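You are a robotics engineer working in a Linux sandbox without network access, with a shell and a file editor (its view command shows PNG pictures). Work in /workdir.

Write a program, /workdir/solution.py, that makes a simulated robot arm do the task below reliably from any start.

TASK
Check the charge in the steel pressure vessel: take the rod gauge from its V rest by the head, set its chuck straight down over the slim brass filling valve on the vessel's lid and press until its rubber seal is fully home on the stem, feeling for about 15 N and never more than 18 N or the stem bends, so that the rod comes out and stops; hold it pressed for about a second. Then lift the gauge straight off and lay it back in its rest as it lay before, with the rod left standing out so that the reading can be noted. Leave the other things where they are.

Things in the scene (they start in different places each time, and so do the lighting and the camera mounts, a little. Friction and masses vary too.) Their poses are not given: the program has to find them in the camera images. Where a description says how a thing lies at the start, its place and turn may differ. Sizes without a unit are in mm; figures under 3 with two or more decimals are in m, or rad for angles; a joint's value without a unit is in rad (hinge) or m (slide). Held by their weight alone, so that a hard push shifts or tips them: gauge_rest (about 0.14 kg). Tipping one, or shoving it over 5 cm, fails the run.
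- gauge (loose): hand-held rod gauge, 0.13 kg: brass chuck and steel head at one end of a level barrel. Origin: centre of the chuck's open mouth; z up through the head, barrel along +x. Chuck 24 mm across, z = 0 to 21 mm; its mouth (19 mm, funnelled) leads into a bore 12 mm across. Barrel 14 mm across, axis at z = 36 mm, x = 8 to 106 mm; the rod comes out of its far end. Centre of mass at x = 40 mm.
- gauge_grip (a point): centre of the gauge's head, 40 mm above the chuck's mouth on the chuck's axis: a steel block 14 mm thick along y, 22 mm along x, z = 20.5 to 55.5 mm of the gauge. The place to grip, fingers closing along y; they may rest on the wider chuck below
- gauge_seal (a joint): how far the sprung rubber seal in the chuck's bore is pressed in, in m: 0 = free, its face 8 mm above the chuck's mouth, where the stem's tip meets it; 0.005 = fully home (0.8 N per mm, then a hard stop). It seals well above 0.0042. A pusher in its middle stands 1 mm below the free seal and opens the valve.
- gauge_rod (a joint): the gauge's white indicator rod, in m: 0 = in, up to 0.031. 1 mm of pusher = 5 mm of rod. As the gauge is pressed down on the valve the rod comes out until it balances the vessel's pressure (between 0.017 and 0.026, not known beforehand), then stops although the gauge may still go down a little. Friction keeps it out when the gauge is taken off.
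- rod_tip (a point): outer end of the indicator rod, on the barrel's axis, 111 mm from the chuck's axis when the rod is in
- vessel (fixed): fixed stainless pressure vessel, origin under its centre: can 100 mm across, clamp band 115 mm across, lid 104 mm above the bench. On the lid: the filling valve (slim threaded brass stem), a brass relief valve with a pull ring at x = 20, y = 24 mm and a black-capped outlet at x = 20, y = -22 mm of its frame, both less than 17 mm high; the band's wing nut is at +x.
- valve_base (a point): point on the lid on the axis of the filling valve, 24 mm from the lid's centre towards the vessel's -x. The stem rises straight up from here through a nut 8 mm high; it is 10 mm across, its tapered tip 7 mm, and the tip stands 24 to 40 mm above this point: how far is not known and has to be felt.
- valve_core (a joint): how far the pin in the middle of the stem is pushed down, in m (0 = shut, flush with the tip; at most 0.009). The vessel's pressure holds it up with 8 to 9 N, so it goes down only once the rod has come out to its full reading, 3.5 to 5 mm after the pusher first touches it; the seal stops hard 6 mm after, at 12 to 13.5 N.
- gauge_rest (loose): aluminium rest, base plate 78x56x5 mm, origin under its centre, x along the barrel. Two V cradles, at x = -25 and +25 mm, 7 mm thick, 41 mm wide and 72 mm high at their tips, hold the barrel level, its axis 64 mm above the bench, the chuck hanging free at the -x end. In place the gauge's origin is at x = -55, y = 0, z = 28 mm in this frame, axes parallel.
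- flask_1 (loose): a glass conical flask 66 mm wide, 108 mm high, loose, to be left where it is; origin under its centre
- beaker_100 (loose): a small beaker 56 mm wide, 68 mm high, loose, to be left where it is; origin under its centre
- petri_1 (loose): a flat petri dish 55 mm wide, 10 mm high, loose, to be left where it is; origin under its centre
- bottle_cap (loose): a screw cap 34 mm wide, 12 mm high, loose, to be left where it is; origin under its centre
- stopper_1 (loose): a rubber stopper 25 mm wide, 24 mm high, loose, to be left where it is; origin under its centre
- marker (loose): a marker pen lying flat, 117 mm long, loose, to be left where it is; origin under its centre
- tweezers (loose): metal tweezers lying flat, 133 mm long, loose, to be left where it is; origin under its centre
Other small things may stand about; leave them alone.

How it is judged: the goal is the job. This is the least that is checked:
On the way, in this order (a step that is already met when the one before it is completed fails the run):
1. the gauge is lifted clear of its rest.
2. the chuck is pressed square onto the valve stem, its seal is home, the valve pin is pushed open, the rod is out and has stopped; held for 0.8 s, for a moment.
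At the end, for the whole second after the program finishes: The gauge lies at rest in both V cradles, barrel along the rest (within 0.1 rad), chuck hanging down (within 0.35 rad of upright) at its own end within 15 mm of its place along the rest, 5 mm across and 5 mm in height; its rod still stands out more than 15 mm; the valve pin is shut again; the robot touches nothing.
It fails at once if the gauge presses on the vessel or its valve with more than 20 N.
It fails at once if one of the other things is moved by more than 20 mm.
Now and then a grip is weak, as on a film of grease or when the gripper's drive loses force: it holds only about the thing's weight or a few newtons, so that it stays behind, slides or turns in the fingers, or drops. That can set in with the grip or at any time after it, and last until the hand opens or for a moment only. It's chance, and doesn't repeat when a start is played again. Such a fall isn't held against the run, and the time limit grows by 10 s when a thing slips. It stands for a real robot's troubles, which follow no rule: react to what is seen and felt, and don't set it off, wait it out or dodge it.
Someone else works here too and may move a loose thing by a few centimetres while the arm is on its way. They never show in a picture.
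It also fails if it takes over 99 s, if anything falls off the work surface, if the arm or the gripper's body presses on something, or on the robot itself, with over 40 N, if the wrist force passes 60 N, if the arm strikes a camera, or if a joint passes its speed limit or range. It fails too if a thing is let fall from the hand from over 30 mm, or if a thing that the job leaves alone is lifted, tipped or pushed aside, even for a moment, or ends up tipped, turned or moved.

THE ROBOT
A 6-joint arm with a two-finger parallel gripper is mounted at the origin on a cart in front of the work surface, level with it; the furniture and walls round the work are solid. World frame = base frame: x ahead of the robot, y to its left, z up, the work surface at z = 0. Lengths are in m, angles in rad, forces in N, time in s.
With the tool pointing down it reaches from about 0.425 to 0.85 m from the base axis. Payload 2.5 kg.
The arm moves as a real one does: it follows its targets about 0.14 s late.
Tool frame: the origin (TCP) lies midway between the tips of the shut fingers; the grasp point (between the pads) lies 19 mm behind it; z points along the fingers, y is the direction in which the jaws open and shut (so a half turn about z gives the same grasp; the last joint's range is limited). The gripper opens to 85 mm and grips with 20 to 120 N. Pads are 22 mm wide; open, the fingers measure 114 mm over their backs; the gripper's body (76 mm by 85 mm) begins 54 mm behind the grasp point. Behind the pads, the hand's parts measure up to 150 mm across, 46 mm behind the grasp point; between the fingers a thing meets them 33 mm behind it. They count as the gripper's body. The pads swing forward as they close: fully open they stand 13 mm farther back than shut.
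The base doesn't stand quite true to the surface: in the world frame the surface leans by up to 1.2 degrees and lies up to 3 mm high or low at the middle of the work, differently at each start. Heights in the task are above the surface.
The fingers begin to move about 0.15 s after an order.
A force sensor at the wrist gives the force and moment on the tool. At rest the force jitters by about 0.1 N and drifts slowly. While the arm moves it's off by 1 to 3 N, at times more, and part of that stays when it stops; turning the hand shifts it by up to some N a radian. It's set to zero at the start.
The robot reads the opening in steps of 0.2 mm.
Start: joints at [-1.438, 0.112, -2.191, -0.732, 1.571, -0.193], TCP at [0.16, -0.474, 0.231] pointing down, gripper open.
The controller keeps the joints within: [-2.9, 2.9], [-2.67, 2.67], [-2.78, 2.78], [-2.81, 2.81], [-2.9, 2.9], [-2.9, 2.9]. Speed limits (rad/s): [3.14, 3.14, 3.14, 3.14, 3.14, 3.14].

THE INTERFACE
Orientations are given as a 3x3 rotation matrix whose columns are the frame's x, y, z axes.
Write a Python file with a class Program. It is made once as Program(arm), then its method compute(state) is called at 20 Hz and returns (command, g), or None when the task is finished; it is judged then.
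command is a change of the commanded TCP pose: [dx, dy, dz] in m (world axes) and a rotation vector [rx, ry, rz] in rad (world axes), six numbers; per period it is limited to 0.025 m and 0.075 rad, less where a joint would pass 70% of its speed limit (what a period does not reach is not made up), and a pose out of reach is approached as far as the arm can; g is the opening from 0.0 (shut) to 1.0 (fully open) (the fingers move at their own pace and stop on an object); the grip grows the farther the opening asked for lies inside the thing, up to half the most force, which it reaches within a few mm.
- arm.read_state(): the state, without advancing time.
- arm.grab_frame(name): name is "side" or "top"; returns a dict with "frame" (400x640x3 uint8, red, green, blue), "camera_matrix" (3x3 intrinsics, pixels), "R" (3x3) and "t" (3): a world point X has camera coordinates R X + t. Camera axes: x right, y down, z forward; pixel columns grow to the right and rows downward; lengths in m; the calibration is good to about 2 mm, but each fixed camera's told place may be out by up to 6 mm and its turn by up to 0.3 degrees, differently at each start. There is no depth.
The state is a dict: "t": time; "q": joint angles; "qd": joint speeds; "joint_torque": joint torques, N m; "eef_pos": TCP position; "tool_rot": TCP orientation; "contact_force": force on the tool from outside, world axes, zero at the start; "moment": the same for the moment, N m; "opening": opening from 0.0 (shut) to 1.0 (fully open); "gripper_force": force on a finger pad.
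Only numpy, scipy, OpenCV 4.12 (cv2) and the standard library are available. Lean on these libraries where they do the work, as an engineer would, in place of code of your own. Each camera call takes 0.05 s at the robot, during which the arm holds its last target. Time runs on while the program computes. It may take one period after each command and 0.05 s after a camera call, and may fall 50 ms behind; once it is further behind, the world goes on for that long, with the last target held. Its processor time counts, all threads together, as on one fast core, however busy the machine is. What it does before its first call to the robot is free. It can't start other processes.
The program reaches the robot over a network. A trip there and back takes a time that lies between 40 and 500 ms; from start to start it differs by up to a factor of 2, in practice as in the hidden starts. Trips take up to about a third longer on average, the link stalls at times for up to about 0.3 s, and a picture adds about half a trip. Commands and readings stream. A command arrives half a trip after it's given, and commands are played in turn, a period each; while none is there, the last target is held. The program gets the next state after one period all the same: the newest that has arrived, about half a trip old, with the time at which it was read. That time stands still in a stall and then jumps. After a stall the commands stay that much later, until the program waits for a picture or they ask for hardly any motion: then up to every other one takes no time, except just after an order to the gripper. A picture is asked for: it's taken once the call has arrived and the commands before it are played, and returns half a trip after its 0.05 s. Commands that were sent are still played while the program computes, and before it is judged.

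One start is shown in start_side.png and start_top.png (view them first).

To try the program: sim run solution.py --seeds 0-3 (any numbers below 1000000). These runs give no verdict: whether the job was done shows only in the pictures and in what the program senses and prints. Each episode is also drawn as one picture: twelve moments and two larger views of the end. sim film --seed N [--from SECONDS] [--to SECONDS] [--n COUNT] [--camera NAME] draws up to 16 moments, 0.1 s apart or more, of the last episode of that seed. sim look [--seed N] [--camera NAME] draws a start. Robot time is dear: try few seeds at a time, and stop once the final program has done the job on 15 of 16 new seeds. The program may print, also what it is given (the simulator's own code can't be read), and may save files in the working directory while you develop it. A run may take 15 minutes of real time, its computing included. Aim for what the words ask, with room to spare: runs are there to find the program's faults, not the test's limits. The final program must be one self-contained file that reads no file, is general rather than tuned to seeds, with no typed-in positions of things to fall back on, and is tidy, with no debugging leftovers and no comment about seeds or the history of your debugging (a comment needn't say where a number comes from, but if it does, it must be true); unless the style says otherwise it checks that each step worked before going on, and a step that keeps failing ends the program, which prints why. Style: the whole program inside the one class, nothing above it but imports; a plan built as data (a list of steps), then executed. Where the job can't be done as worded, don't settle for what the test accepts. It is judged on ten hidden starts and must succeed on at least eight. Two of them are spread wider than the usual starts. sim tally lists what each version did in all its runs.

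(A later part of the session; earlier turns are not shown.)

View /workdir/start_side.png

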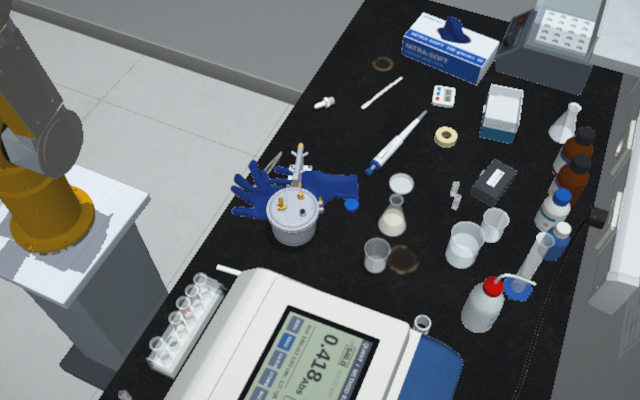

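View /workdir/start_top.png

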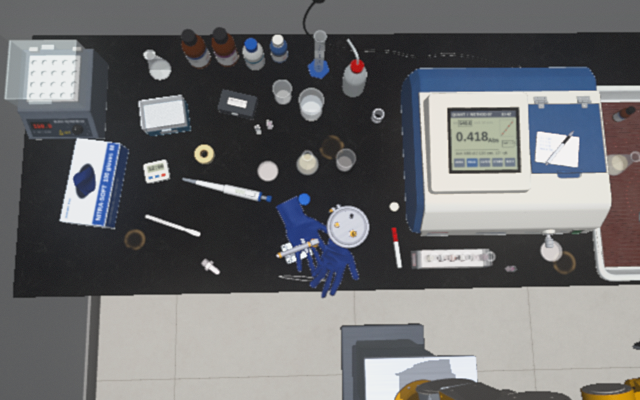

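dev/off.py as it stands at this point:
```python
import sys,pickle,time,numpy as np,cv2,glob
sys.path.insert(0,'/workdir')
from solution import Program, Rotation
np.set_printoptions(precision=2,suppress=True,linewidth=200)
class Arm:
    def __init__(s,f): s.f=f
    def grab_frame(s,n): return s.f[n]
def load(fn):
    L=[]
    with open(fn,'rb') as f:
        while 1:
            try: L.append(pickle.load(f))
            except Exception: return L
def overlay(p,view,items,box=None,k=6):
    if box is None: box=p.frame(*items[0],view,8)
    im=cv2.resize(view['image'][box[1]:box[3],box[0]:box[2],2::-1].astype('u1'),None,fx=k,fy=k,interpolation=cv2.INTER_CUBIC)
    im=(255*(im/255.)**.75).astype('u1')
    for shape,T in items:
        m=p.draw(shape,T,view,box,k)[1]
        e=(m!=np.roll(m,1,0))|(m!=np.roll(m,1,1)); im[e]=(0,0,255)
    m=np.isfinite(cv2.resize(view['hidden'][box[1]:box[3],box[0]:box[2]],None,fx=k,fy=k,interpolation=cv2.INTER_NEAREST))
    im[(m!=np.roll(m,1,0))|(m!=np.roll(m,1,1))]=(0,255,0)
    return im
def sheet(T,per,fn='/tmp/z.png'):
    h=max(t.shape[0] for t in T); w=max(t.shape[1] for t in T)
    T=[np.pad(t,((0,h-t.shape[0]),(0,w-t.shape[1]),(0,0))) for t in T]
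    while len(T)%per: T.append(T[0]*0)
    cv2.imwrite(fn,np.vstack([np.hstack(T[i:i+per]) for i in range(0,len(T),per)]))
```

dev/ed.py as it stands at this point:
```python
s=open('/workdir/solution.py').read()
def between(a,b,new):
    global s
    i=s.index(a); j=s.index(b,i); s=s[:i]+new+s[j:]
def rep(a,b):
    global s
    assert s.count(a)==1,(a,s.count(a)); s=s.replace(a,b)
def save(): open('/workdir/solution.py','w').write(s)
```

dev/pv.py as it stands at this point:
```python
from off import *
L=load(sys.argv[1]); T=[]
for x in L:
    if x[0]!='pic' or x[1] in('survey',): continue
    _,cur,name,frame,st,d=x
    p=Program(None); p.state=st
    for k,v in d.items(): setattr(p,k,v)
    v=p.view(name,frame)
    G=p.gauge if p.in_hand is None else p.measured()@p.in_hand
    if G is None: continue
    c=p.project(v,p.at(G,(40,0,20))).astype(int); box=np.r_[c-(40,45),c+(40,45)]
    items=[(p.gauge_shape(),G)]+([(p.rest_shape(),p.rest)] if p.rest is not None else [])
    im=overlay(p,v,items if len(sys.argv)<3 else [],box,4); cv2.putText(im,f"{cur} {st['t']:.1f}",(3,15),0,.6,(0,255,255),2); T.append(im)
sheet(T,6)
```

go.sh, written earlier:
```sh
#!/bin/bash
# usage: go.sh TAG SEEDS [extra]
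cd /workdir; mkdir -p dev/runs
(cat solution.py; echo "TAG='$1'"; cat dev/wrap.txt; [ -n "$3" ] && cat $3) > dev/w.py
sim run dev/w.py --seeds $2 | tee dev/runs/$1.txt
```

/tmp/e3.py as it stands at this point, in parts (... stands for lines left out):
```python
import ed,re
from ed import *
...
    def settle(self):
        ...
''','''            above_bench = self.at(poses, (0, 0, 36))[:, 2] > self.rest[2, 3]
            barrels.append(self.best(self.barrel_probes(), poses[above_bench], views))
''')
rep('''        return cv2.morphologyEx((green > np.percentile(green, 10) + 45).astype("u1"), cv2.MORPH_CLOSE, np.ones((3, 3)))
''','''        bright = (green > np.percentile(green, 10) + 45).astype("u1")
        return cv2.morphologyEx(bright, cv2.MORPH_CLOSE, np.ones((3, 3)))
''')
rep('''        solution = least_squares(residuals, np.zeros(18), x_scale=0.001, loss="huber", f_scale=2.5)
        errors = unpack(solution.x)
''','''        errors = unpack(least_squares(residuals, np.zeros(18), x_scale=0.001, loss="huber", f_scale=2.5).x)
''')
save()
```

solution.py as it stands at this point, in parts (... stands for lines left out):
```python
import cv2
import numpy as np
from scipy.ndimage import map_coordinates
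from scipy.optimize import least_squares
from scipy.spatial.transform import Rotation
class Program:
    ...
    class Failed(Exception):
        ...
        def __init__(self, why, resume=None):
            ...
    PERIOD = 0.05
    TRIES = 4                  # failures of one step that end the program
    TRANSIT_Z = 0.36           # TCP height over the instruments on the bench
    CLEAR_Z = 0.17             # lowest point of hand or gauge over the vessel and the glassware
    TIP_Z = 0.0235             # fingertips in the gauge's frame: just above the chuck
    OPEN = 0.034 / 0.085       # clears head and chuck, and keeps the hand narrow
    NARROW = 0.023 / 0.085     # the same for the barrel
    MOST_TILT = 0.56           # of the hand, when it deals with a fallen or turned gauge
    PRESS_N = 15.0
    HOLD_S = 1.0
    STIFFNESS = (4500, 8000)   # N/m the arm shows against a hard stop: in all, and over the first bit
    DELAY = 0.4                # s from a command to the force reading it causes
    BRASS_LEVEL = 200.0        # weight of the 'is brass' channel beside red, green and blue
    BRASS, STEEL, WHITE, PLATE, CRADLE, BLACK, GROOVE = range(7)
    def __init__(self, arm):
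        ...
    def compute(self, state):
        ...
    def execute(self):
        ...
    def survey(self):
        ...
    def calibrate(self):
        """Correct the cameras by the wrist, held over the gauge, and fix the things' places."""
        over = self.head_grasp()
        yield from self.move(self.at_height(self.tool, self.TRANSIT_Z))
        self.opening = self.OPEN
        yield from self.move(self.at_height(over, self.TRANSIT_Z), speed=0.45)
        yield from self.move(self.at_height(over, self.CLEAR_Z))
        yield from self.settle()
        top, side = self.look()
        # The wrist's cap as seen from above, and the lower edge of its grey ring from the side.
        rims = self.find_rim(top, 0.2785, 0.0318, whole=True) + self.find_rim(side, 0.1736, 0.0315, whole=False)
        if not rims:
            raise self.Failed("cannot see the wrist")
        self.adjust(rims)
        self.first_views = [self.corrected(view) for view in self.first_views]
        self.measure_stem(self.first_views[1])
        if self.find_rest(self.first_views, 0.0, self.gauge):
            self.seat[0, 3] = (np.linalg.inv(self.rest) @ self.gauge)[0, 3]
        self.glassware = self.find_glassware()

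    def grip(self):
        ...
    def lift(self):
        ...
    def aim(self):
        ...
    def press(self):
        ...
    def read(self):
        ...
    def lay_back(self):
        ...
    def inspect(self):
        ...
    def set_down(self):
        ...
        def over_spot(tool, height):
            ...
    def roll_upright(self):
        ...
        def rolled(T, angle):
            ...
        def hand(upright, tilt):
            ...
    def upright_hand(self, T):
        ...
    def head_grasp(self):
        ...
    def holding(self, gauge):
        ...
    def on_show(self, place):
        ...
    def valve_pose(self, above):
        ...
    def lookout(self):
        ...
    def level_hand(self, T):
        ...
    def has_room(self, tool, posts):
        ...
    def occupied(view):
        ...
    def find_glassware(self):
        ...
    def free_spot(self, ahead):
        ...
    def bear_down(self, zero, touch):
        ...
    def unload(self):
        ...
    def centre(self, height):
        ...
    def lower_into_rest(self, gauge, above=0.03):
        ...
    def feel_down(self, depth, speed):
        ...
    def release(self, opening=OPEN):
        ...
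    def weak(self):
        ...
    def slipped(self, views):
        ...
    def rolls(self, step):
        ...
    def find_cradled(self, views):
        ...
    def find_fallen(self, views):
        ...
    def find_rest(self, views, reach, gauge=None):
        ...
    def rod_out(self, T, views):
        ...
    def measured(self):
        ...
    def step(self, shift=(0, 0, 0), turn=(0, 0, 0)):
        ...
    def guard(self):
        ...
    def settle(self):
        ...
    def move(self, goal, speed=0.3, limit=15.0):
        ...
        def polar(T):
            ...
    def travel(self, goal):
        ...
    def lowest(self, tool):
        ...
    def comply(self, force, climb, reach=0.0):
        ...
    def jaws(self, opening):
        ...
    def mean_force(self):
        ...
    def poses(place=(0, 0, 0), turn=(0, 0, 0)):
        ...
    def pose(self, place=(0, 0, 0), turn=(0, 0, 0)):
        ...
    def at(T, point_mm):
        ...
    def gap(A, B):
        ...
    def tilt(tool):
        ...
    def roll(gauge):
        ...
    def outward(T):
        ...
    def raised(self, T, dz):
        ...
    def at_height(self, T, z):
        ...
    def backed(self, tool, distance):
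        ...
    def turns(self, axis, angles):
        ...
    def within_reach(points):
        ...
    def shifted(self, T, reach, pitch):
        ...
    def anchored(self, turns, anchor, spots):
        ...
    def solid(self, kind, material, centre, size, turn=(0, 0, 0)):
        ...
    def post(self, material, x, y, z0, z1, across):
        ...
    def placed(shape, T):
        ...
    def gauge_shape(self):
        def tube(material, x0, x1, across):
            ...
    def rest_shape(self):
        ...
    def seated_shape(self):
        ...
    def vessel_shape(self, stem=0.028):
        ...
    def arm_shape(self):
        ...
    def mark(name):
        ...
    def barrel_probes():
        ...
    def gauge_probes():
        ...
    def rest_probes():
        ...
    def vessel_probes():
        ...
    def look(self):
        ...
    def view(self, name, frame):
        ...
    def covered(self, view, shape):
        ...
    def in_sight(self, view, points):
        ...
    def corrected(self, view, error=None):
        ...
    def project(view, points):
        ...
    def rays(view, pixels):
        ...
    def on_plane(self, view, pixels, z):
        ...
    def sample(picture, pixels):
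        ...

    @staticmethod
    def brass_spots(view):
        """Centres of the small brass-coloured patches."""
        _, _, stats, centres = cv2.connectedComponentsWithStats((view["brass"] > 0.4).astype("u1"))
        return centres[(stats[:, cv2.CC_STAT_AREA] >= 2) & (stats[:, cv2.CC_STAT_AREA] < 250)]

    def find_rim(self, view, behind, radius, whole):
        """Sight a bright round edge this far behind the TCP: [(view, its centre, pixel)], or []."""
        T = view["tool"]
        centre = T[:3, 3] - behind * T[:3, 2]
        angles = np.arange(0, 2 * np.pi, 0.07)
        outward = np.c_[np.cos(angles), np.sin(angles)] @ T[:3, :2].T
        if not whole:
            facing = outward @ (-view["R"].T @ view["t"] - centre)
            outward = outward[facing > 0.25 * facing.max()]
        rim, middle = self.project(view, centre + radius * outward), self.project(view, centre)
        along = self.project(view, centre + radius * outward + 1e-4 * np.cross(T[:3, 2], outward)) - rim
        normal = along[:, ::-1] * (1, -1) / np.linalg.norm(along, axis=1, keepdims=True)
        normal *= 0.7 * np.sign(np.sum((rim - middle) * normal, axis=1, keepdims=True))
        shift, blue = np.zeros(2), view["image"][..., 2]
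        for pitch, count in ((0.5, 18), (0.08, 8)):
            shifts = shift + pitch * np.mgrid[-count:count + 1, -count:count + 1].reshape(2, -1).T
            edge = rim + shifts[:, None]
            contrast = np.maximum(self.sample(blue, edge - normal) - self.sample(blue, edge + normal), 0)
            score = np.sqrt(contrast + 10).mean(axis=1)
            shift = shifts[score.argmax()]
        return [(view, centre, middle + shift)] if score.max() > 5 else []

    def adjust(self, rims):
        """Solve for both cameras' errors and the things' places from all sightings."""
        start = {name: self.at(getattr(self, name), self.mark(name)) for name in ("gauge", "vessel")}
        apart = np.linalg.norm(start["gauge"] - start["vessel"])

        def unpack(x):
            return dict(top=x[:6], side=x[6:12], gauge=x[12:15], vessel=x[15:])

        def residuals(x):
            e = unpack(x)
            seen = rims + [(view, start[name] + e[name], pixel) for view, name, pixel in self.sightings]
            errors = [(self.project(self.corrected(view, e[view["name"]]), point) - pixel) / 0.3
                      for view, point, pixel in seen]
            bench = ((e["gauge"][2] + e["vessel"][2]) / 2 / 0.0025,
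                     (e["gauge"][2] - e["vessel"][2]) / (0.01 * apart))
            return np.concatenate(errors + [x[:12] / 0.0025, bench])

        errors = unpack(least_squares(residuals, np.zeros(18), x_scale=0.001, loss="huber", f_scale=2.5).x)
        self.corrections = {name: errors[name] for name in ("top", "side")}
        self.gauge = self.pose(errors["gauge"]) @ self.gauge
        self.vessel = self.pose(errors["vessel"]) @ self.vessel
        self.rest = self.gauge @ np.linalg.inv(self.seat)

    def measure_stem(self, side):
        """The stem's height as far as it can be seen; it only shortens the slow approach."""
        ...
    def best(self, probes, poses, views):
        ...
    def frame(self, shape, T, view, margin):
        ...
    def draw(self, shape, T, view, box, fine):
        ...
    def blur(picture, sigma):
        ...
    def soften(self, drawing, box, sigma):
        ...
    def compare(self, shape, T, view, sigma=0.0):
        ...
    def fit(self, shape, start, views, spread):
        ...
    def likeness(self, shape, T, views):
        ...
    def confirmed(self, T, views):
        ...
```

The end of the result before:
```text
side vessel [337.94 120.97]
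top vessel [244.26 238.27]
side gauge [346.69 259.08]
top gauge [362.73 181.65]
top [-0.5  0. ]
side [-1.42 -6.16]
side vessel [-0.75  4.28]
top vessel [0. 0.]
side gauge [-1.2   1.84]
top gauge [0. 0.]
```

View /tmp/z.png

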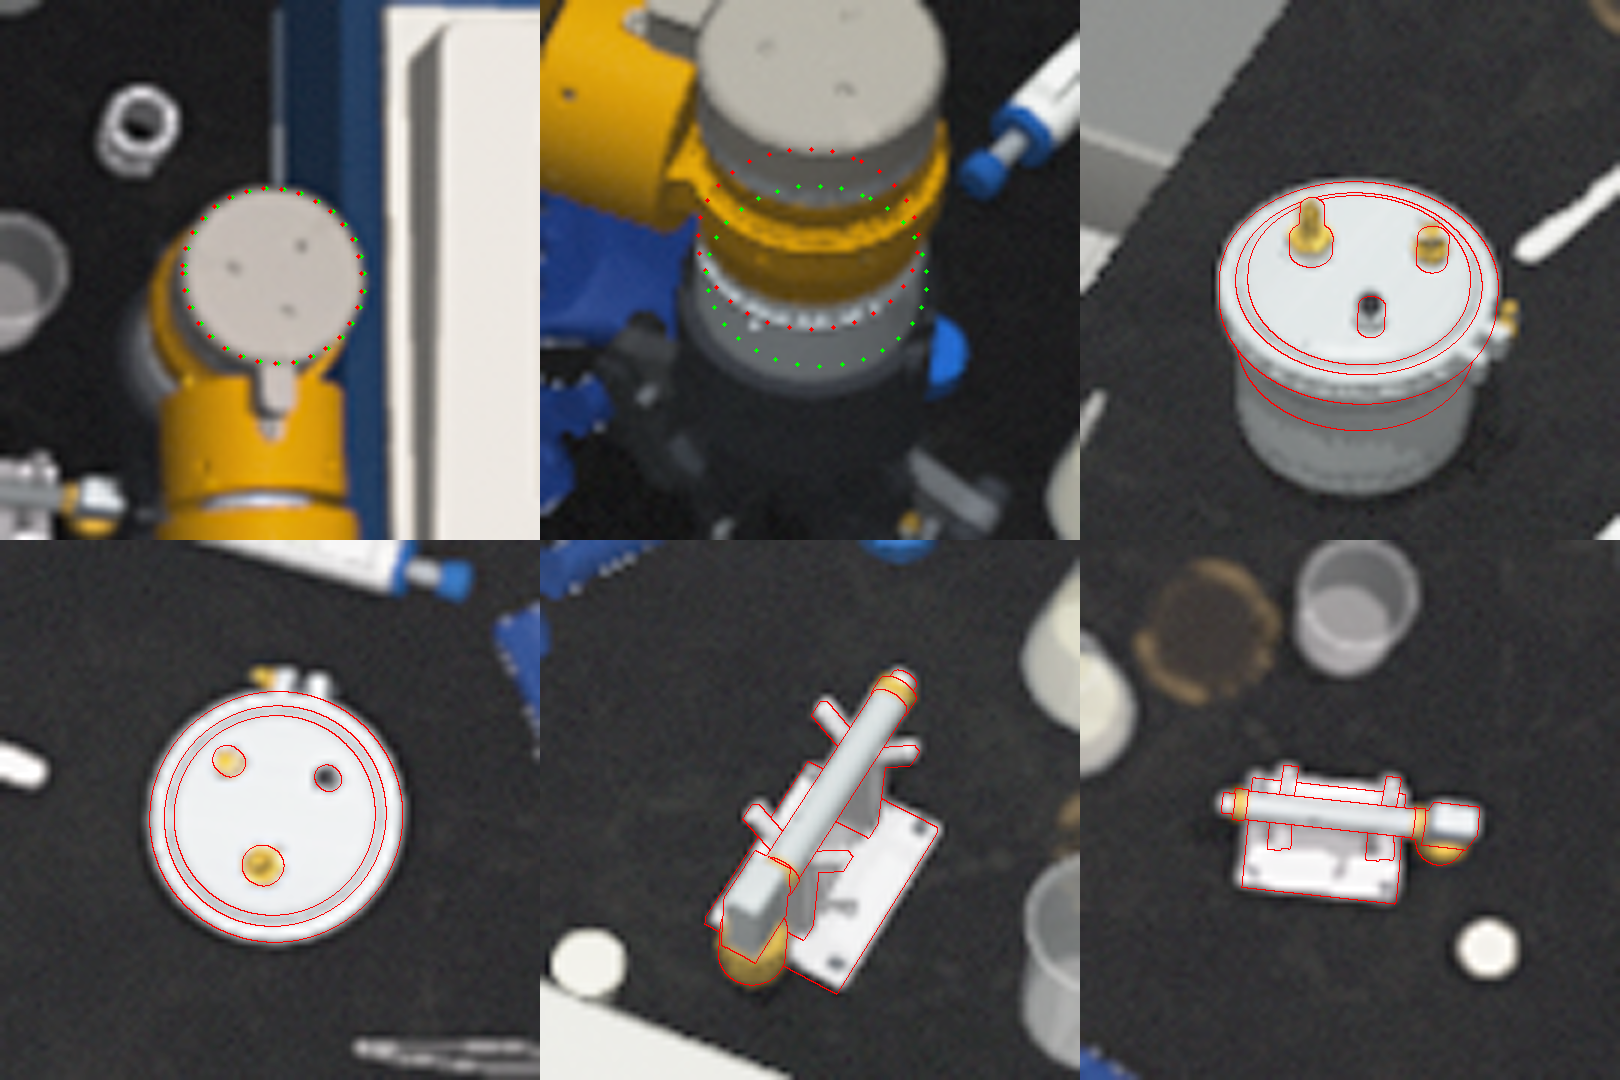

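```bash
cd /workdir/dev && cat > t14.py <<'EOF'
from off import *
from scipy.optimize import minimize
D={}
for fn in sorted(glob.glob('runs/*.pkl')):
    P=[x for x in load(fn) if x[0]=='pic']
    C=[x for x in P if x[1]=='calibrate']
    if len(C)>=2: D[fn[-12:-4]]=(P[:2],C[:2])
pickle.dump(D,open('data/calib.pkl','wb'))
T=[];R=[]
for k,(P,C) in D.items():
    p=Program(Arm({c[2]:c[3] for c in C})); p.state=C[0][4]
    top,v=p.look()
    (_,c,px),=p.find_rim(v,.1736,.0315,False); m=p.project(v,c); sh=px-m
    im=v['image']; org=np.clip((im[...,0]-im[...,2])/(im[...,0]+im[...,2]+20),0,1)
    Tt=v['tool']; a=np.arange(0,6.3,.07); out=np.c_[np.cos(a),np.sin(a)]@Tt[:3,:2].T
    f=out@(-v['R'].T@v['t']-c); out=out[f>.25*f.max()]
    def sc(x):
        pts=lambda d: p.project(v,Tt[:3,3]-(x[0]+d)*Tt[:3,2]+x[1]*out)+sh
        return -np.mean(p.sample(org,pts(.0022))-p.sample(org,pts(-.0022)))
    g=[(sc((b,r)),b,r) for b in np.arange(.18,.215,.0005) for r in (.0315,)]
    g2=[(sc((b,r)),b,r) for b in np.arange(.18,.215,.0005) for r in np.arange(.028,.035,.0005)]
    print(k,sh,np.array(min(g))*(1,1000,1000),np.array(min(g2))*(1,1000,1000), m)
    box=np.r_[m-(30,40),m+(30,25)].astype(int).clip(0)
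    T.append(cv2.resize(im[box[1]:box[3],box[0]:box[2],2::-1].astype('u1'),None,fx=4,fy=4,interpolation=cv2.INTER_CUBIC))
sheet(T,6)
EOF
OMP_NUM_THREADS=1 python3 t14.py
```

View /tmp/z.png

```text
38bc5f1d [0.74 1.76] [ -0.39 211.    31.5 ] [ -0.4 210.   30.5] [296.79 120.82]
26156daa [1.84 1.26] [ -0.33 211.5   31.5 ] [ -0.33 210.5   31.  ] [269.86 198.08]
37c91cb5 [-1.84 -0.66] [ -0.39 211.5   31.5 ] [ -0.4 210.   30.5] [281.66 123.54]
6998b337 [-2.08  1.08] [ -0.27 210.5   31.5 ] [ -0.27 209.5   30.5 ] [276.29  97.7 ]
f6bdf01f [2.26 0.08] [ -0.38 211.5   31.5 ] [ -0.4 209.5  30. ] [245.65 102.79]
1b5d1fe0 [-1.34 -1.08] [ -0.24 210.    31.5 ] [ -0.24 209.5   31.  ] [361.13 142.81]
2a509151 [-0.08 -0.24] [ -0.3 211.   31.5] [ -0.3 210.5  31. ] [291.2   98.11]
3ef88303 [-1.42 -0.84] [ -0.26 211.    31.5 ] [ -0.26 210.    31.  ] [300.97 174.55]
9f41b320 [ 0.42 -3.58] [ -0.25 210.5   31.5 ] [ -0.25 209.    30.5 ] [307.65 137.99]
a2355392 [-1.16  2.58] [ -0.24 211.    31.5 ] [ -0.25 210.    31.  ] [283.31 102.53]
fe84ecf6 [ 3.16 -0.66] [ -0.41 212.    31.5 ] [ -0.43 210.    30.  ] [259.46 104.26]
188ac8f3 [-3.58  1.58] [ -0.12 214.5   31.5 ] [ -0.27 214.5   28.  ] [312.52 170.05]
5bdf65d1 [-0.34  2.66] [ -0.38 211.    31.5 ] [ -0.38 210.5   31.  ] [300.39 130.67]
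953dfce5 [-1.92 -1.66] [ -0.37 211.5   31.5 ] [ -0.37 210.5   31.  ] [287.26 165.48]
43c6f6d5 [-0.08 -0.58] [ -0.4 211.5  31.5] [ -0.42 209.    29.5 ] [249.41 104.19]
092f6d71 [-1.42 -6.16] [ -0.31 186.5   31.5 ] [ -0.31 186.    31.  ] [342.63 196.28]
```

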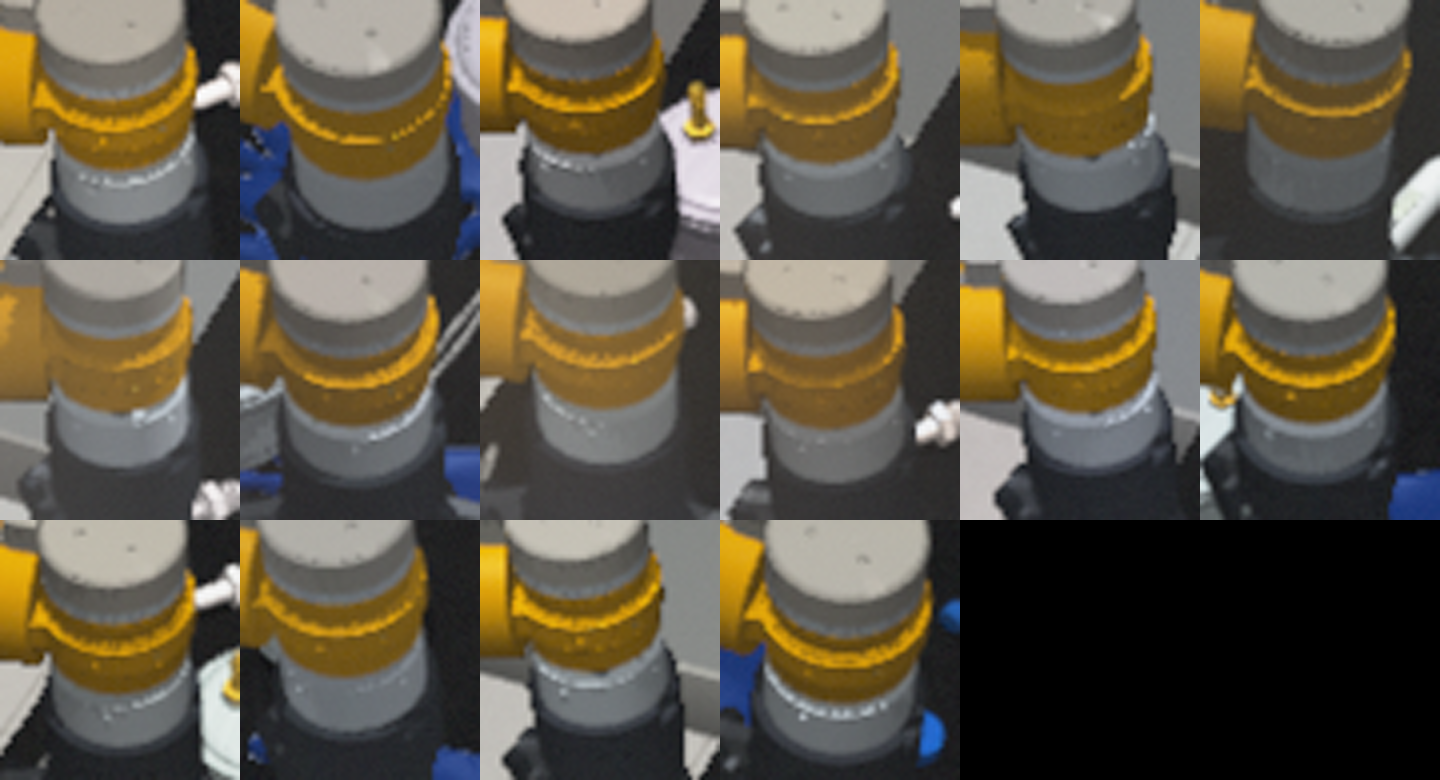

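```bash
cd /workdir/dev && cat > /tmp/e4.py <<'EOF'
from ed import *
between('    def find_rim(self','    def adjust(self','''    def find_wrist(self, view, rims, whole):
        """Sight the wrist by round edges, whole or their near sides: [(view, point, pixel)], or [].

        A rim is (distance behind the TCP, radius, a picture that is brighter within it).
        """
        T, edges = view["tool"], []
        angles = np.arange(0, 2 * np.pi, 0.07)
        outward = np.c_[np.cos(angles), np.sin(angles)] @ T[:3, :2].T
        if not whole:
            facing = outward @ (-view["R"].T @ view["t"] - T[:3, 3])
            outward = outward[facing > 0.25 * facing.max()]
        for behind, radius, picture in rims:
            centre = T[:3, 3] - behind * T[:3, 2]
            rim, middle = self.project(view, centre + radius * outward), self.project(view, centre)
            along = self.project(view, centre + radius * outward + 1e-4 * np.cross(T[:3, 2], outward)) - rim
            normal = along[:, ::-1] * (1, -1) / np.linalg.norm(along, axis=1, keepdims=True)
            normal *= 0.7 * np.sign(np.sum((rim - middle) * normal, axis=1, keepdims=True))
            edges.append((picture, rim - normal, rim + normal))
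        shift = np.zeros(2)
        for pitch, count in ((0.5, 18), (0.08, 8)):
            shifts = shift + pitch * np.mgrid[-count:count + 1, -count:count + 1].reshape(2, -1, 1).transpose(1, 2, 0)
            contrast = np.hstack([self.sample(picture, inside + shifts) - self.sample(picture, outside + shifts)
                                  for picture, inside, outside in edges])
            score = np.sqrt(contrast.clip(0) + 10).mean(axis=1)
            shift = shifts[score.argmax(), 0]
        return [(view, centre, middle + shift)] if score.max() > 4.6 else []

''')
between('''        # The wrist's cap as seen from above''','''        self.first_views = [self.corrected''','''        # The wrist's cap as seen from above, and both edges of its grey ring from the side.
        red, _, blue, _ = cv2.split(side["image"])
        orange = 150 * (red - blue).clip(0) / (red + blue + 20)
        wrist = self.find_wrist(top, [(0.2785, 0.0318, top["image"][..., 2])], whole=True)
        wrist += self.find_wrist(side, [(0.21, 0.0308, orange), (0.1736, 0.0315, blue)], whole=False)
        if not (wrist and (self.adjust(wrist) or self.adjust(wrist[:1]))):
            raise self.Failed("the cameras do not agree on where the wrist is")
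''')
rep('''    def adjust(self, rims):
        """Solve for both cameras' errors and the things' places from all sightings."""''','''    def adjust(self, wrist):
        """Solve for both cameras' errors and the things' places; False if the sightings do not agree."""''')
rep("seen = rims + [","seen = wrist + [")
rep('''        errors = unpack(least_squares(residuals, np.zeros(18), x_scale=0.001, loss="huber", f_scale=2.5).x)
''','''        solution = least_squares(residuals, np.zeros(18), x_scale=0.001, loss="huber", f_scale=2.5)
        if solution.cost > 20:
            return False
        errors = unpack(solution.x)
''')
rep('''        self.rest = self.gauge @ np.linalg.inv(self.seat)

''','''        self.rest = self.gauge @ np.linalg.inv(self.seat)
        return True

''')
save()
EOF
PYTHONPATH=. python3 /tmp/e4.py
cat > t15.py <<'EOF'
from off import *
import solution, sol_debug, io, contextlib
D=pickle.load(open('data/calib.pkl','rb'))
ls=solution.least_squares; last={}
def spy(*a,**k):
    r=ls(*a,**k); last['c']=r.cost; return r
solution.least_squares=spy; sol_debug.least_squares=spy
for k,(P,C) in D.items():
    res=[]
    for mode in ('old','new','top'):
      with contextlib.redirect_stdout(io.StringIO()):
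        p=(sol_debug.Program if mode=='old' else Program)(Arm({c[2]:c[3] for c in P})); p.state=P[0][4]; p.tool=p.measured()
        list(p.survey())
        p.arm=Arm({c[2]:c[3] for c in C}); p.state=C[0][4]
        top,side=p.look()
        if mode=='old': w=p.find_rim(top,.2785,.0318,True)+p.find_rim(side,.1736,.0315,False)
        else:
            red,_,blue,_=cv2.split(side['image']); orange=150*(red-blue).clip(0)/(red+blue+20)
            w=p.find_wrist(top,[(.2785,.0318,top['image'][...,2])],True)+p.find_wrist(side,[(.21,.0308,orange),(.1736,.0315,blue)],False)
            if mode=='top': w=w[:1]
        p.adjust(w)
      res.append((len(w),round(last['c'],1),np.r_[p.gauge[:3,3],p.vessel[:3,3]]*1000))
    print(k,[r[:2] for r in res],'z',res[1][2][[2,5]],'old-new',res[0][2]-res[1][2],'top-new',(res[2][2]-res[1][2])[[2,5]])
EOF
OMP_NUM_THREADS=1 python3 t15.py
```

```text
38bc5f1d [(2, np.float64(2.7)), (2, np.float64(2.7)), (1, np.float64(2.3))] z [28.69  0.67] old-new [0.02 0.02 0.03 0.02 0.02 0.03] top-new [-1.22 -1.23]
26156daa [(2, np.float64(3.9)), (2, np.float64(3.9)), (1, np.float64(2.7))] z [25.03 -4.74] old-new [-0.09 -0.03  0.05 -0.1  -0.03  0.05] top-new [2.54 2.61]
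37c91cb5 [(2, np.float64(1.8)), (2, np.float64(1.9)), (1, np.float64(1.0))] z [27.65  1.09] old-new [-0.14  0.05  0.36 -0.12 -0.    0.38] top-new [0.03 0.07]
6998b337 [(2, np.float64(4.2)), (2, np.float64(4.2)), (1, np.float64(2.7))] z [31.58  1.82] old-new [0. 0. 0. 0. 0. 0.] top-new [-2.8  -2.56]
f6bdf01f [(2, np.float64(1.5)), (2, np.float64(1.4)), (1, np.float64(1.4))] z [28.57 -0.31] old-new [-0.01  0.04  0.15 -0.03  0.05  0.13] top-new [-0.42 -0.36]
1b5d1fe0 [(2, np.float64(1.2)), (2, np.float64(1.2)), (1, np.float64(1.2))] z [29.1   0.26] old-new [ 0.15 -0.04 -0.31  0.13 -0.03 -0.31] top-new [-0.1  -0.11]
2a509151 [(2, np.float64(3.4)), (2, np.float64(3.4)), (1, np.float64(2.9))] z [25.94 -2.4 ] old-new [-0.01  0.01  0.04 -0.01  0.01  0.03] top-new [1.93 1.57]
3ef88303 [(2, np.float64(3.3)), (2, np.float64(3.2)), (1, np.float64(3.0))] z [29.46  0.65] old-new [ 0.09  0.04 -0.02  0.09  0.05 -0.02] top-new [-0.39 -0.42]
9f41b320 [(2, np.float64(3.2)), (2, np.float64(3.2)), (1, np.float64(3.0))] z [28.81 -0.98] old-new [ 0.11  0.   -0.16  0.11 -0.01 -0.15] top-new [1.05 1.  ]
a2355392 [(2, np.float64(1.6)), (2, np.float64(1.6)), (1, np.float64(1.4))] z [28.22 -0.47] old-new [0. 0. 0. 0. 0. 0.] top-new [-0.95 -0.91]
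fe84ecf6 [(2, np.float64(3.1)), (2, np.float64(2.9)), (1, np.float64(1.9))] z [31.11  1.4 ] old-new [-0.03  0.09  0.35 -0.06  0.12  0.31] top-new [-2.   -1.74]
188ac8f3 [(2, np.float64(8.5)), (2, np.float64(5.3)), (1, np.float64(4.7))] z [28.65 -2.81] old-new [0.47 2.64 4.66 0.88 2.45 4.83] top-new [1.63 1.69]
5bdf65d1 [(2, np.float64(3.8)), (2, np.float64(3.7)), (1, np.float64(2.8))] z [30.04  0.19] old-new [-0.03  0.05  0.15 -0.02  0.03  0.15] top-new [-1.67 -1.7 ]
953dfce5 [(2, np.float64(1.5)), (2, np.float64(1.5)), (1, np.float64(1.5))] z [27.68  0.77] old-new [-0.02  0.05  0.14 -0.    0.03  0.15] top-new [0.5  0.53]
43c6f6d5 [(2, np.float64(1.9)), (2, np.float64(2.1)), (1, np.float64(1.4))] z [26.43 -2.3 ] old-new [-0.03  0.09  0.34 -0.04  0.1   0.34] top-new [1.63 1.58]
092f6d71 [(2, np.float64(32.0)), (2, np.float64(3.9)), (1, np.float64(3.4))] z [29.87 -4.92] old-new [  3.67  -4.39 -19.94   1.39   0.19 -21.66] top-new [0.77 0.79]
```

```bash
cd /workdir && sed -i 's/if solution.cost > 20:/if solution.cost > 15:/' solution.py && awk 'length>120{print NR": "length}' solution.py; sim run solution.py --seeds 101,104,105,106 2>&1 | tee dev/runs/final2.txt
```

```text
seed 101: ran (74.7 s, 1.03 s of it while the program computed)
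  peaks (forces smoothed over 0.04 s; joint_speed as a share of its limit): {'wrist_N': 14.21, 'joint_speed': 0.29}
  printed:
    38.1 s: held at 14.9 N (at most 15.0 N), 8.7 mm below the first touch.
    53.3 s: held at 15.5 N (at most 15.7 N), 9.0 mm below the first touch.
    57.1 s, read: the grip did not hold
    72.2 s: the gauge is back in its rest, 3.7 mm from its first place along it, with the rod out.
seed 104: ran (51.24 s, 1.2 s of it while the program computed)
  peaks (forces smoothed over 0.04 s; joint_speed as a share of its limit): {'wrist_N': 14.74, 'joint_speed': 0.32}
  printed:
    32.1 s: held at 15.3 N (at most 15.4 N), 6.7 mm below the first touch.
    48.6 s: the gauge is back in its rest, 1.2 mm from its first place along it, with the rod out.
seed 105: ran (47.6 s, 1.05 s of it while the program computed)
  peaks (forces smoothed over 0.04 s; joint_speed as a share of its limit): {'wrist_N': 14.39, 'joint_speed': 0.28}
  printed:
    30.8 s: held at 15.3 N (at most 15.3 N), 6.6 mm below the first touch.
    45.3 s: the gauge is back in its rest, 2.1 mm from its first place along it, with the rod out.
seed 106: ran (50.59 s, 1.3 s of it while the program computed)
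  peaks (forces smoothed over 0.04 s; joint_speed as a share of its limit): {'wrist_N': 14.28, 'joint_speed': 0.29}
  printed:
    32.2 s: held at 15.6 N (at most 15.7 N), 6.7 mm below the first touch.
    48.2 s: the gauge is back in its rest, 0.5 mm from its first place along it, with the rod out.
seed 101 drawn, picture: /workdir/pics/film_37_101.png
seed 104 drawn, picture: /workdir/pics/film_37_104.png
seed 105 drawn, picture: /workdir/pics/film_37_105.png
seed 106 drawn, picture: /workdir/pics/film_37_106.png
4 run
```

```bash
cd /workdir && sim film --seed 101 --from 22 --to 58 --n 16 --camera side; cat > dev/inj_short.txt <<'EOF'
_B2=Program
class Program(_B2):
    def compute(self,state):
        if self.cur=='lay back': return None
        return super().compute(state)
    def slipped(self,views):
        b=self.in_hand.copy(); r=super().slipped(views)
        d=np.linalg.inv(b)@self.in_hand
        print('slipped',r,d[:3,3]*1000,Rotation.from_matrix(d[:3,:3]).as_rotvec()*100,self.state['gripper_force'],self.stem,self.vessel[:3,3]*1000)
        return r
EOF
dev/go.sh m 101 dev/inj_short.txt; cat dev/pq.py
```

```text
picture: /workdir/pics/part_1_101.png
seed 101: ran (59.7 s, 0.7 s of it while the program computed)
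  peaks (forces smoothed over 0.04 s; joint_speed as a share of its limit): {'wrist_N': 14.26, 'joint_speed': 0.28}
  printed:
    [0.0] survey
    /workdir/dev/runs/m_092f6d71.pkl
    [0.0] calibrate
    [7.0] grip
    [13.1] lift
    slipped False [ 0.37 -0.72  0.32] [-0.  0. -0.] 61.602743438656496 0.024000000000000004 [487.92 499.23  -4.64]
    [14.4] aim
    slipped False [ 0.07  1.61 -1.15] [-0.  0. -0.] 61.549397195913116 0.024000000000000004 [487.92 499.23  -4.64]
    [18.9] press
    39.0 s: held at 14.8 N (at most 14.9 N), 8.9 mm below the first touch.
    52.9 s: held at 15.6 N (at most 15.7 N), 9.1 mm below the first touch.
    [56.0] read
    slipped True [ 4.14  2.31 -4.76] [ 0.   -0.56  0.  ] 61.51319744065404 0.024000000000000004 [487.92 499.23  -4.64]
    56.6 s, read: the grip did not hold
    [56.6] lay back
seed 101 drawn, picture: /workdir/pics/film_38_101.png
1 run
from off import *
ims=[]
for fn in sys.argv[1:]:
    S=[x for x in load(fn) if x[0]=='st' and x[1]=='press']
    if not S: continue
    t=np.array([x[2]['t'] for x in S]); t-=t[1]; F=np.array([x[2]['contact_force'] for x in S]); F=F-np.median(F[40:55],0)
    P=np.array([x[2]['eef_pos'] for x in S]); C=np.array([x[3][:3,3] for x in S]); z0=P[:,2].min()
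    e=np.r_[P[45,:2]/np.hypot(*P[45,:2]),0]; n=np.array([-e[1],e[0],0])
    tilt=np.array([x[2]['tool_rot'][:,2]@e for x in S])
    im=np.full((500,900,3),255,'u1')
    def pl(y,c): cv2.polylines(im,[np.c_[t*45,320-y*16].astype('i4')],False,c,1)
    for y in (-10,-5,0,5,10,15,18): cv2.line(im,(0,320-y*16),(900,320-y*16),(200,200,200))
    for x in range(0,900,45): cv2.line(im,(x,0),(x,500),(235,235,235))
    pl(F[:,2],(0,0,255)); pl(F@e,(0,160,0)); pl(F@n,(200,160,0)); pl((P[:,2]-z0)*1000,(0,0,0)); pl((C[:,2]-z0)*1000,(150,150,150))
    pl((P-P[45])@e*2000,(255,0,255)); pl((C-P[45])@e*2000,(255,170,255)); pl((tilt-tilt[45])*500,(0,140,255))
    cv2.putText(im,fn[-14:]+' r=%.2f'%np.hypot(*P[50,:2]),(500,20),0,.6,(0,0,0)); ims.append(im)
sheet(ims,2)
```

```bash
cd /workdir/dev && python3 - <<'EOF'
from off import *
S=[x for x in load('runs/m_092f6d71.pkl') if x[0]=='st' and x[1]=='press']
F0=np.median([x[2]['contact_force'] for x in S[35:50]],0); P0=S[45][2]['eef_pos']
for x in S[::8]: print(round(x[2]['t'],1),(x[2]['eef_pos']-P0)*1000,(x[3][:3,3]-P0)*1000,x[2]['contact_force']-F0,x[2]['moment'])
EOF
python3 pv.py runs/m_092f6d71.pkl
```

View /tmp/z.png

```text
18.9 [-0.54  0.3  39.54] [-0.54  0.3  39.34] [ 0.03 -0.07 -0.1 ] [-0.02  0.01 -0.03]
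20.2 [-0.81  0.61 39.6 ] [-0.28  0.11 27.01] [ 0.07 -0.03 -0.25] [-0.03  0.02 -0.03]
20.6 [-0.76  0.65 29.4 ] [ 0.12 -0.18  8.07] [-0.19  1.03  0.14] [-0.01  0.   -0.03]
21.0 [-0.75  0.6  11.19] [ 0.29 -0.3  -0.08] [ 0.08 -0.27 -0.37] [-0.03  0.02 -0.03]
21.4 [-0.09 -0.04  0.14] [ 0.29 -0.3  -0.08] [-0.03  0.03 -0.47] [-0.02  0.02 -0.03]
21.8 [0.06 0.06 0.16] [0.09 0.12 0.24] [ 0.01  0.2  -0.01] [-0.01  0.01 -0.02]
22.2 [-0.02 -0.02 -0.13] [ 0.09  0.12 -1.36] [ 0.18 -0.02 -0.01] [-0.03  0.01 -0.04]
22.6 [-0.02 -0.01 -1.43] [ 0.09  0.12 -2.96] [ 0.18  0.02 -0.01] [-0.02  0.01 -0.03]
23.0 [-0.01 -0.01 -3.  ] [ 0.09  0.12 -4.56] [ 0.11  0.03 -0.06] [-0.02 -0.   -0.03]
23.4 [-0.04  0.01 -4.6 ] [ 0.09  0.12 -6.16] [-0.12  0.   -0.02] [-0.03  0.01 -0.02]
23.8 [-0.02 -0.   -6.19] [ 0.09  0.12 -7.26] [-0.06  0.03 -0.01] [-0.01  0.01 -0.04]
24.2 [ 0.02 -0.01 -7.38] [ 0.09  0.12 -8.06] [-0.07 -0.03 -0.02] [-0.02  0.   -0.03]
24.6 [ 0.   -0.   -8.18] [ 0.09  0.12 -8.86] [ 0.17  0.08 -0.06] [-0.03  0.01 -0.03]
25.0 [ 0.02 -0.02 -8.99] [ 0.09  0.12 -9.66] [-0.05  0.11 -0.06] [-0.02  0.01 -0.04]
25.4 [ 0.03  0.05 -9.68] [  0.09   0.12 -10.46] [ 0.06 -0.17  0.16] [-0.    0.03 -0.03]
25.8 [  0.05   0.24 -10.25] [  0.09   0.12 -11.26] [-0.48  0.08  1.84] [ 0.02  0.16 -0.04]
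26.2 [  0.19   0.45 -10.61] [ -0.03   0.06 -12.06] [-1.84 -0.92  5.64] [-0.17  0.47 -0.01]
26.6 [  0.28   0.63 -10.92] [ -0.5   -0.28 -12.81] [-3.18 -1.87  8.77] [-0.38  0.81 -0.01]
27.0 [  0.21   0.64 -11.11] [ -0.98  -0.62 -13.45] [-2.51 -1.15  9.58] [-0.22  0.68 -0.01]
27.4 [  0.12   0.6  -11.13] [ -1.38  -0.88 -14.24] [-1.82 -0.42 10.33] [-0.09  0.55 -0.02]
27.8 [  0.06   0.53 -11.21] [ -1.69  -1.05 -14.87] [-1.61 -0.2  10.77] [-0.    0.47 -0.04]
28.2 [ -1.54   0.87 -13.13] [ -1.89  -0.84 -15.26] [-2.21  4.77  7.36] [ 1.11  0.54 -0.03]
28.6 [ -1.55   0.92 -13.24] [ -2.21  -0.31 -15.55] [-2.58  4.01  8.61] [ 0.95  0.66 -0.02]
28.9 [ -1.51   0.96 -13.42] [ -2.6    0.16 -15.61] [-3.05  3.75  9.76] [ 0.89  0.76 -0.02]
29.4 [ -1.63   1.13 -13.68] [ -2.98   0.53 -16.15] [-1.53  3.98  8.62] [ 0.97  0.32 -0.04]
29.8 [ -1.72   1.33 -14.08] [ -3.21   0.9  -16.73] [-1.01  3.49  8.86] [ 0.77  0.21 -0.03]
30.2 [ -1.74   1.43 -14.59] [ -3.46   1.07 -17.53] [-0.81  2.23  9.83] [ 0.57  0.19 -0.03]
30.6 [ -1.81   1.68 -15.24] [ -3.71   1.16 -18.33] [-0.65  2.53  9.75] [ 0.51  0.21 -0.03]
31.0 [ -1.77   1.78 -15.78] [ -4.01   1.16 -19.13] [-1.7   1.01 10.27] [ 0.23  0.4  -0.02]
31.4 [ -1.79   1.81 -16.3 ] [ -4.32   1.11 -19.82] [-1.46  0.88 10.8 ] [ 0.18  0.38 -0.02]
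31.8 [ -1.8    1.78 -16.68] [ -4.54   1.1  -20.22] [-1.14  0.69 11.64] [ 0.17  0.3  -0.04]
32.2 [ -1.83   1.82 -16.9 ] [ -4.72   1.08 -20.63] [-0.96  0.77 11.87] [ 0.17  0.25 -0.03]
32.6 [ -1.86   1.82 -17.11] [ -4.86   1.07 -20.98] [-0.71  0.69 12.3 ] [ 0.16  0.19 -0.04]
33.0 [ -1.83   1.81 -17.28] [ -4.97   1.05 -21.29] [-0.55  0.54 12.3 ] [ 0.13  0.18 -0.03]
33.4 [ -1.86   1.82 -17.51] [ -5.07   1.04 -21.59] [-0.57  0.81 12.87] [ 0.12  0.15 -0.03]
33.8 [ -1.88   1.83 -17.69] [ -5.16   1.03 -21.88] [-0.41  0.68 13.03] [ 0.11  0.15 -0.03]
34.2 [ -1.89   1.84 -17.85] [ -5.23   1.01 -22.11] [-0.44  0.49 13.28] [ 0.1   0.15 -0.03]
34.6 [ -1.91   1.81 -18.09] [ -5.3    0.98 -22.33] [-0.44  0.26 13.54] [ 0.09  0.13 -0.04]
35.0 [ -1.89   1.85 -18.15] [ -5.36   0.95 -22.53] [-0.45  0.25 13.85] [ 0.1   0.12 -0.03]
35.4 [ -1.9    1.84 -18.3 ] [ -5.41   0.92 -22.73] [-0.26  0.43 13.89] [ 0.12  0.09 -0.03]
35.8 [ -1.91   1.83 -18.43] [ -5.47   0.9  -22.91] [-0.37  0.44 14.08] [ 0.11  0.11 -0.02]
36.2 [ -1.91   1.83 -18.53] [ -5.52   0.89 -23.09] [-0.37  0.47 14.25] [ 0.11  0.12 -0.02]
36.6 [ -1.9    1.83 -18.65] [ -5.57   0.87 -23.29] [-0.4   0.67 14.3 ] [ 0.12  0.1  -0.04]
37.0 [ -1.89   1.8  -18.78] [ -5.62   0.86 -23.47] [-0.39  0.67 14.37] [ 0.13  0.1  -0.02]
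37.4 [ -1.9    1.81 -18.93] [ -5.67   0.86 -23.66] [-0.33  0.75 14.45] [ 0.12  0.11 -0.03]
37.8 [ -1.9    1.81 -19.03] [ -5.73   0.86 -23.84] [-0.25  0.59 14.45] [ 0.13  0.09 -0.03]
38.2 [ -1.9    1.8  -19.18] [ -5.73   0.86 -23.86] [ 0.02  0.35 14.84] [ 0.08  0.08 -0.02]
38.6 [ -1.89   1.84 -19.17] [ -5.73   0.86 -23.86] [-0.07  0.4  14.72] [ 0.08  0.05 -0.02]
39.0 [ -1.92   1.82 -19.19] [ -5.65   0.88 -23.71] [-0.06  0.28 14.72] [ 0.09  0.04 -0.02]
39.4 [ -1.92   1.84 -19.19] [ -4.11   1.34 -20.98] [-0.13  0.29 14.67] [ 0.09  0.06 -0.05]
39.8 [ -1.86   1.89 -19.16] [ -2.19   1.9  -17.57] [-0.89 -0.44 14.23] [-0.07  0.25 -0.02]
40.2 [ -1.77   1.96 -18.37] [ -1.7    2.05 -16.44] [-1.48 -0.79  9.78] [-0.18  0.34 -0.04]
40.6 [ -1.59   2.12 -17.61] [ -1.7    2.05 -14.41] [-1.6   0.36  7.85] [ 0.03  0.36 -0.03]
41.0 [ -2.31   1.64 -16.98] [ -1.7    2.05 -13.25] [ 2.62  4.22 -0.68] [ 0.91 -0.49 -0.04]
41.4 [ -2.42   1.64 -14.47] [ -1.7    3.35 -13.25] [-0.2   2.54 -1.29] [ 0.53  0.06 -0.04]
41.8 [ -0.46   2.5  -12.31] [ -3.     2.05 -13.25] [-0.66  0.02 -0.06] [-0.01  0.18 -0.02]
42.2 [ -2.56   1.88 -14.18] [ -1.7    0.75 -13.25] [0.54 0.7  0.18] [ 0.1  -0.13 -0.03]
42.6 [ -3.05   1.48 -13.84] [ -0.4    2.05 -13.25] [ 1.84  3.22 -1.75] [ 0.7  -0.36 -0.04]
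43.0 [ -0.52   1.81 -12.33] [ -1.7    3.35 -13.25] [-1.65  0.03  1.32] [-0.04  0.48 -0.01]
43.4 [ -0.54   2.67 -13.17] [ -2.93   2.29 -13.25] [-1.12 -0.22  1.42] [-0.04  0.29 -0.04]
43.8 [ -2.85   1.89 -14.62] [ -1.67   1.93 -13.25] [ 1.15  1.14 -0.44] [ 0.24 -0.25 -0.02]
44.2 [ -3.02   1.99 -14.2 ] [ -1.58   2.02 -14.05] [ 0.85  0.76 -0.77] [ 0.15 -0.15 -0.03]
44.6 [ -1.77   2.   -13.36] [ -1.57   2.03 -14.85] [ 0.01  0.15 -0.09] [ 0.02  0.05 -0.04]
45.0 [ -1.58   2.14 -14.55] [ -1.58   2.04 -15.65] [-0.41  0.3   0.44] [ 0.02  0.11 -0.04]
45.4 [ -1.47   2.25 -15.31] [ -1.62   2.05 -16.45] [-0.87 -0.01  1.02] [-0.04  0.22 -0.03]
45.8 [ -1.47   2.25 -16.1 ] [ -1.67   2.06 -17.25] [-0.44  0.44  1.98] [ 0.07  0.09 -0.04]
46.2 [ -1.53   2.19 -16.98] [ -1.65   2.15 -18.05] [0.27 1.5  2.8 ] [ 0.27 -0.08 -0.01]
46.6 [ -1.45   2.27 -17.41] [ -1.76   2.17 -18.85] [-1.87 -0.04  7.44] [-0.06  0.35 -0.01]
47.0 [ -1.21   2.49 -17.67] [ -2.22   1.91 -19.5 ] [-2.86 -0.87  9.25] [-0.27  0.59 -0.02]
47.4 [ -1.24   2.49 -17.77] [ -2.69   1.62 -20.29] [-2.33 -0.6  10.54] [-0.2   0.52 -0.02]
47.8 [ -1.28   2.44 -17.81] [ -3.02   1.46 -20.95] [-1.49  0.1  10.62] [-0.07  0.36 -0.01]
48.2 [ -1.29   2.44 -18.03] [ -3.26   1.41 -21.27] [-1.7   0.04 12.29] [-0.07  0.36 -0.02]
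48.6 [ -1.31   2.4  -18.16] [ -3.49   1.36 -21.56] [-1.5   0.44 12.59] [-0.03  0.32 -0.03]
49.0 [ -1.32   2.4  -18.22] [ -3.67   1.33 -21.87] [-1.05  0.57 12.73] [ 0.06  0.24 -0.03]
49.4 [ -1.34   2.38 -18.37] [ -3.8    1.32 -22.15] [-0.85  0.74 12.84] [ 0.1   0.19 -0.02]
49.8 [ -1.36   2.37 -18.57] [ -3.92   1.31 -22.45] [-0.61  0.72 12.96] [ 0.12  0.17 -0.02]
50.2 [ -1.34   2.35 -18.75] [ -4.01   1.32 -22.71] [-0.55  1.05 13.18] [ 0.14  0.16 -0.03]
50.6 [ -1.37   2.37 -18.93] [ -4.1    1.33 -22.95] [-0.67  0.85 13.42] [ 0.13  0.15 -0.03]
51.0 [ -1.38   2.37 -19.1 ] [ -4.19   1.35 -23.16] [-0.63  0.9  13.64] [ 0.14  0.15 -0.03]
51.4 [ -1.38   2.35 -19.27] [ -4.28   1.36 -23.38] [-0.7   0.83 13.73] [ 0.13  0.15 -0.02]
51.8 [ -1.36   2.4  -19.26] [ -4.4    1.37 -23.56] [-1.26  0.32 14.71] [ 0.03  0.27 -0.02]
52.2 [ -1.33   2.38 -19.31] [ -4.4    1.37 -23.56] [-1.57  0.12 15.48] [-0.03  0.34 -0.01]
52.6 [ -1.33   2.38 -19.31] [ -4.4    1.37 -23.56] [-1.63  0.04 15.56] [-0.04  0.35 -0.02]
53.0 [ -1.35   2.39 -19.33] [ -4.09   1.49 -22.92] [-1.59  0.03 15.56] [-0.04  0.35 -0.02]
53.4 [ -1.32   2.4  -19.28] [ -2.43   2.13 -19.47] [-1.56 -0.06 15.44] [-0.04  0.35 -0.02]
53.8 [ -1.28   2.41 -19.2 ] [ -1.17   2.62 -16.86] [-1.37  0.   12.47] [ 0.01  0.29 -0.03]
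54.2 [ -1.18   2.51 -17.96] [ -1.38   2.57 -14.5 ] [-2.52 -0.78  9.88] [-0.25  0.56 -0.02]
54.6 [ -1.81   1.95 -17.14] [ -1.42   2.69 -11.76] [1.63 2.89 1.83] [ 0.59 -0.34 -0.04]
55.0 [ -2.     1.77 -13.62] [-1.37  2.93 -9.03] [-0.38  1.12 -0.77] [ 0.18  0.12 -0.04]
55.4 [ -0.96   2.14 -10.05] [-1.37  2.94 -5.49] [ 0.    0.41 -0.49] [-0.05  0.01 -0.03]
55.8 [-1.43  2.76 -6.36] [-1.37  2.94 10.83] [ 0.29  0.18 -0.19] [-0.03  0.02 -0.02]
```

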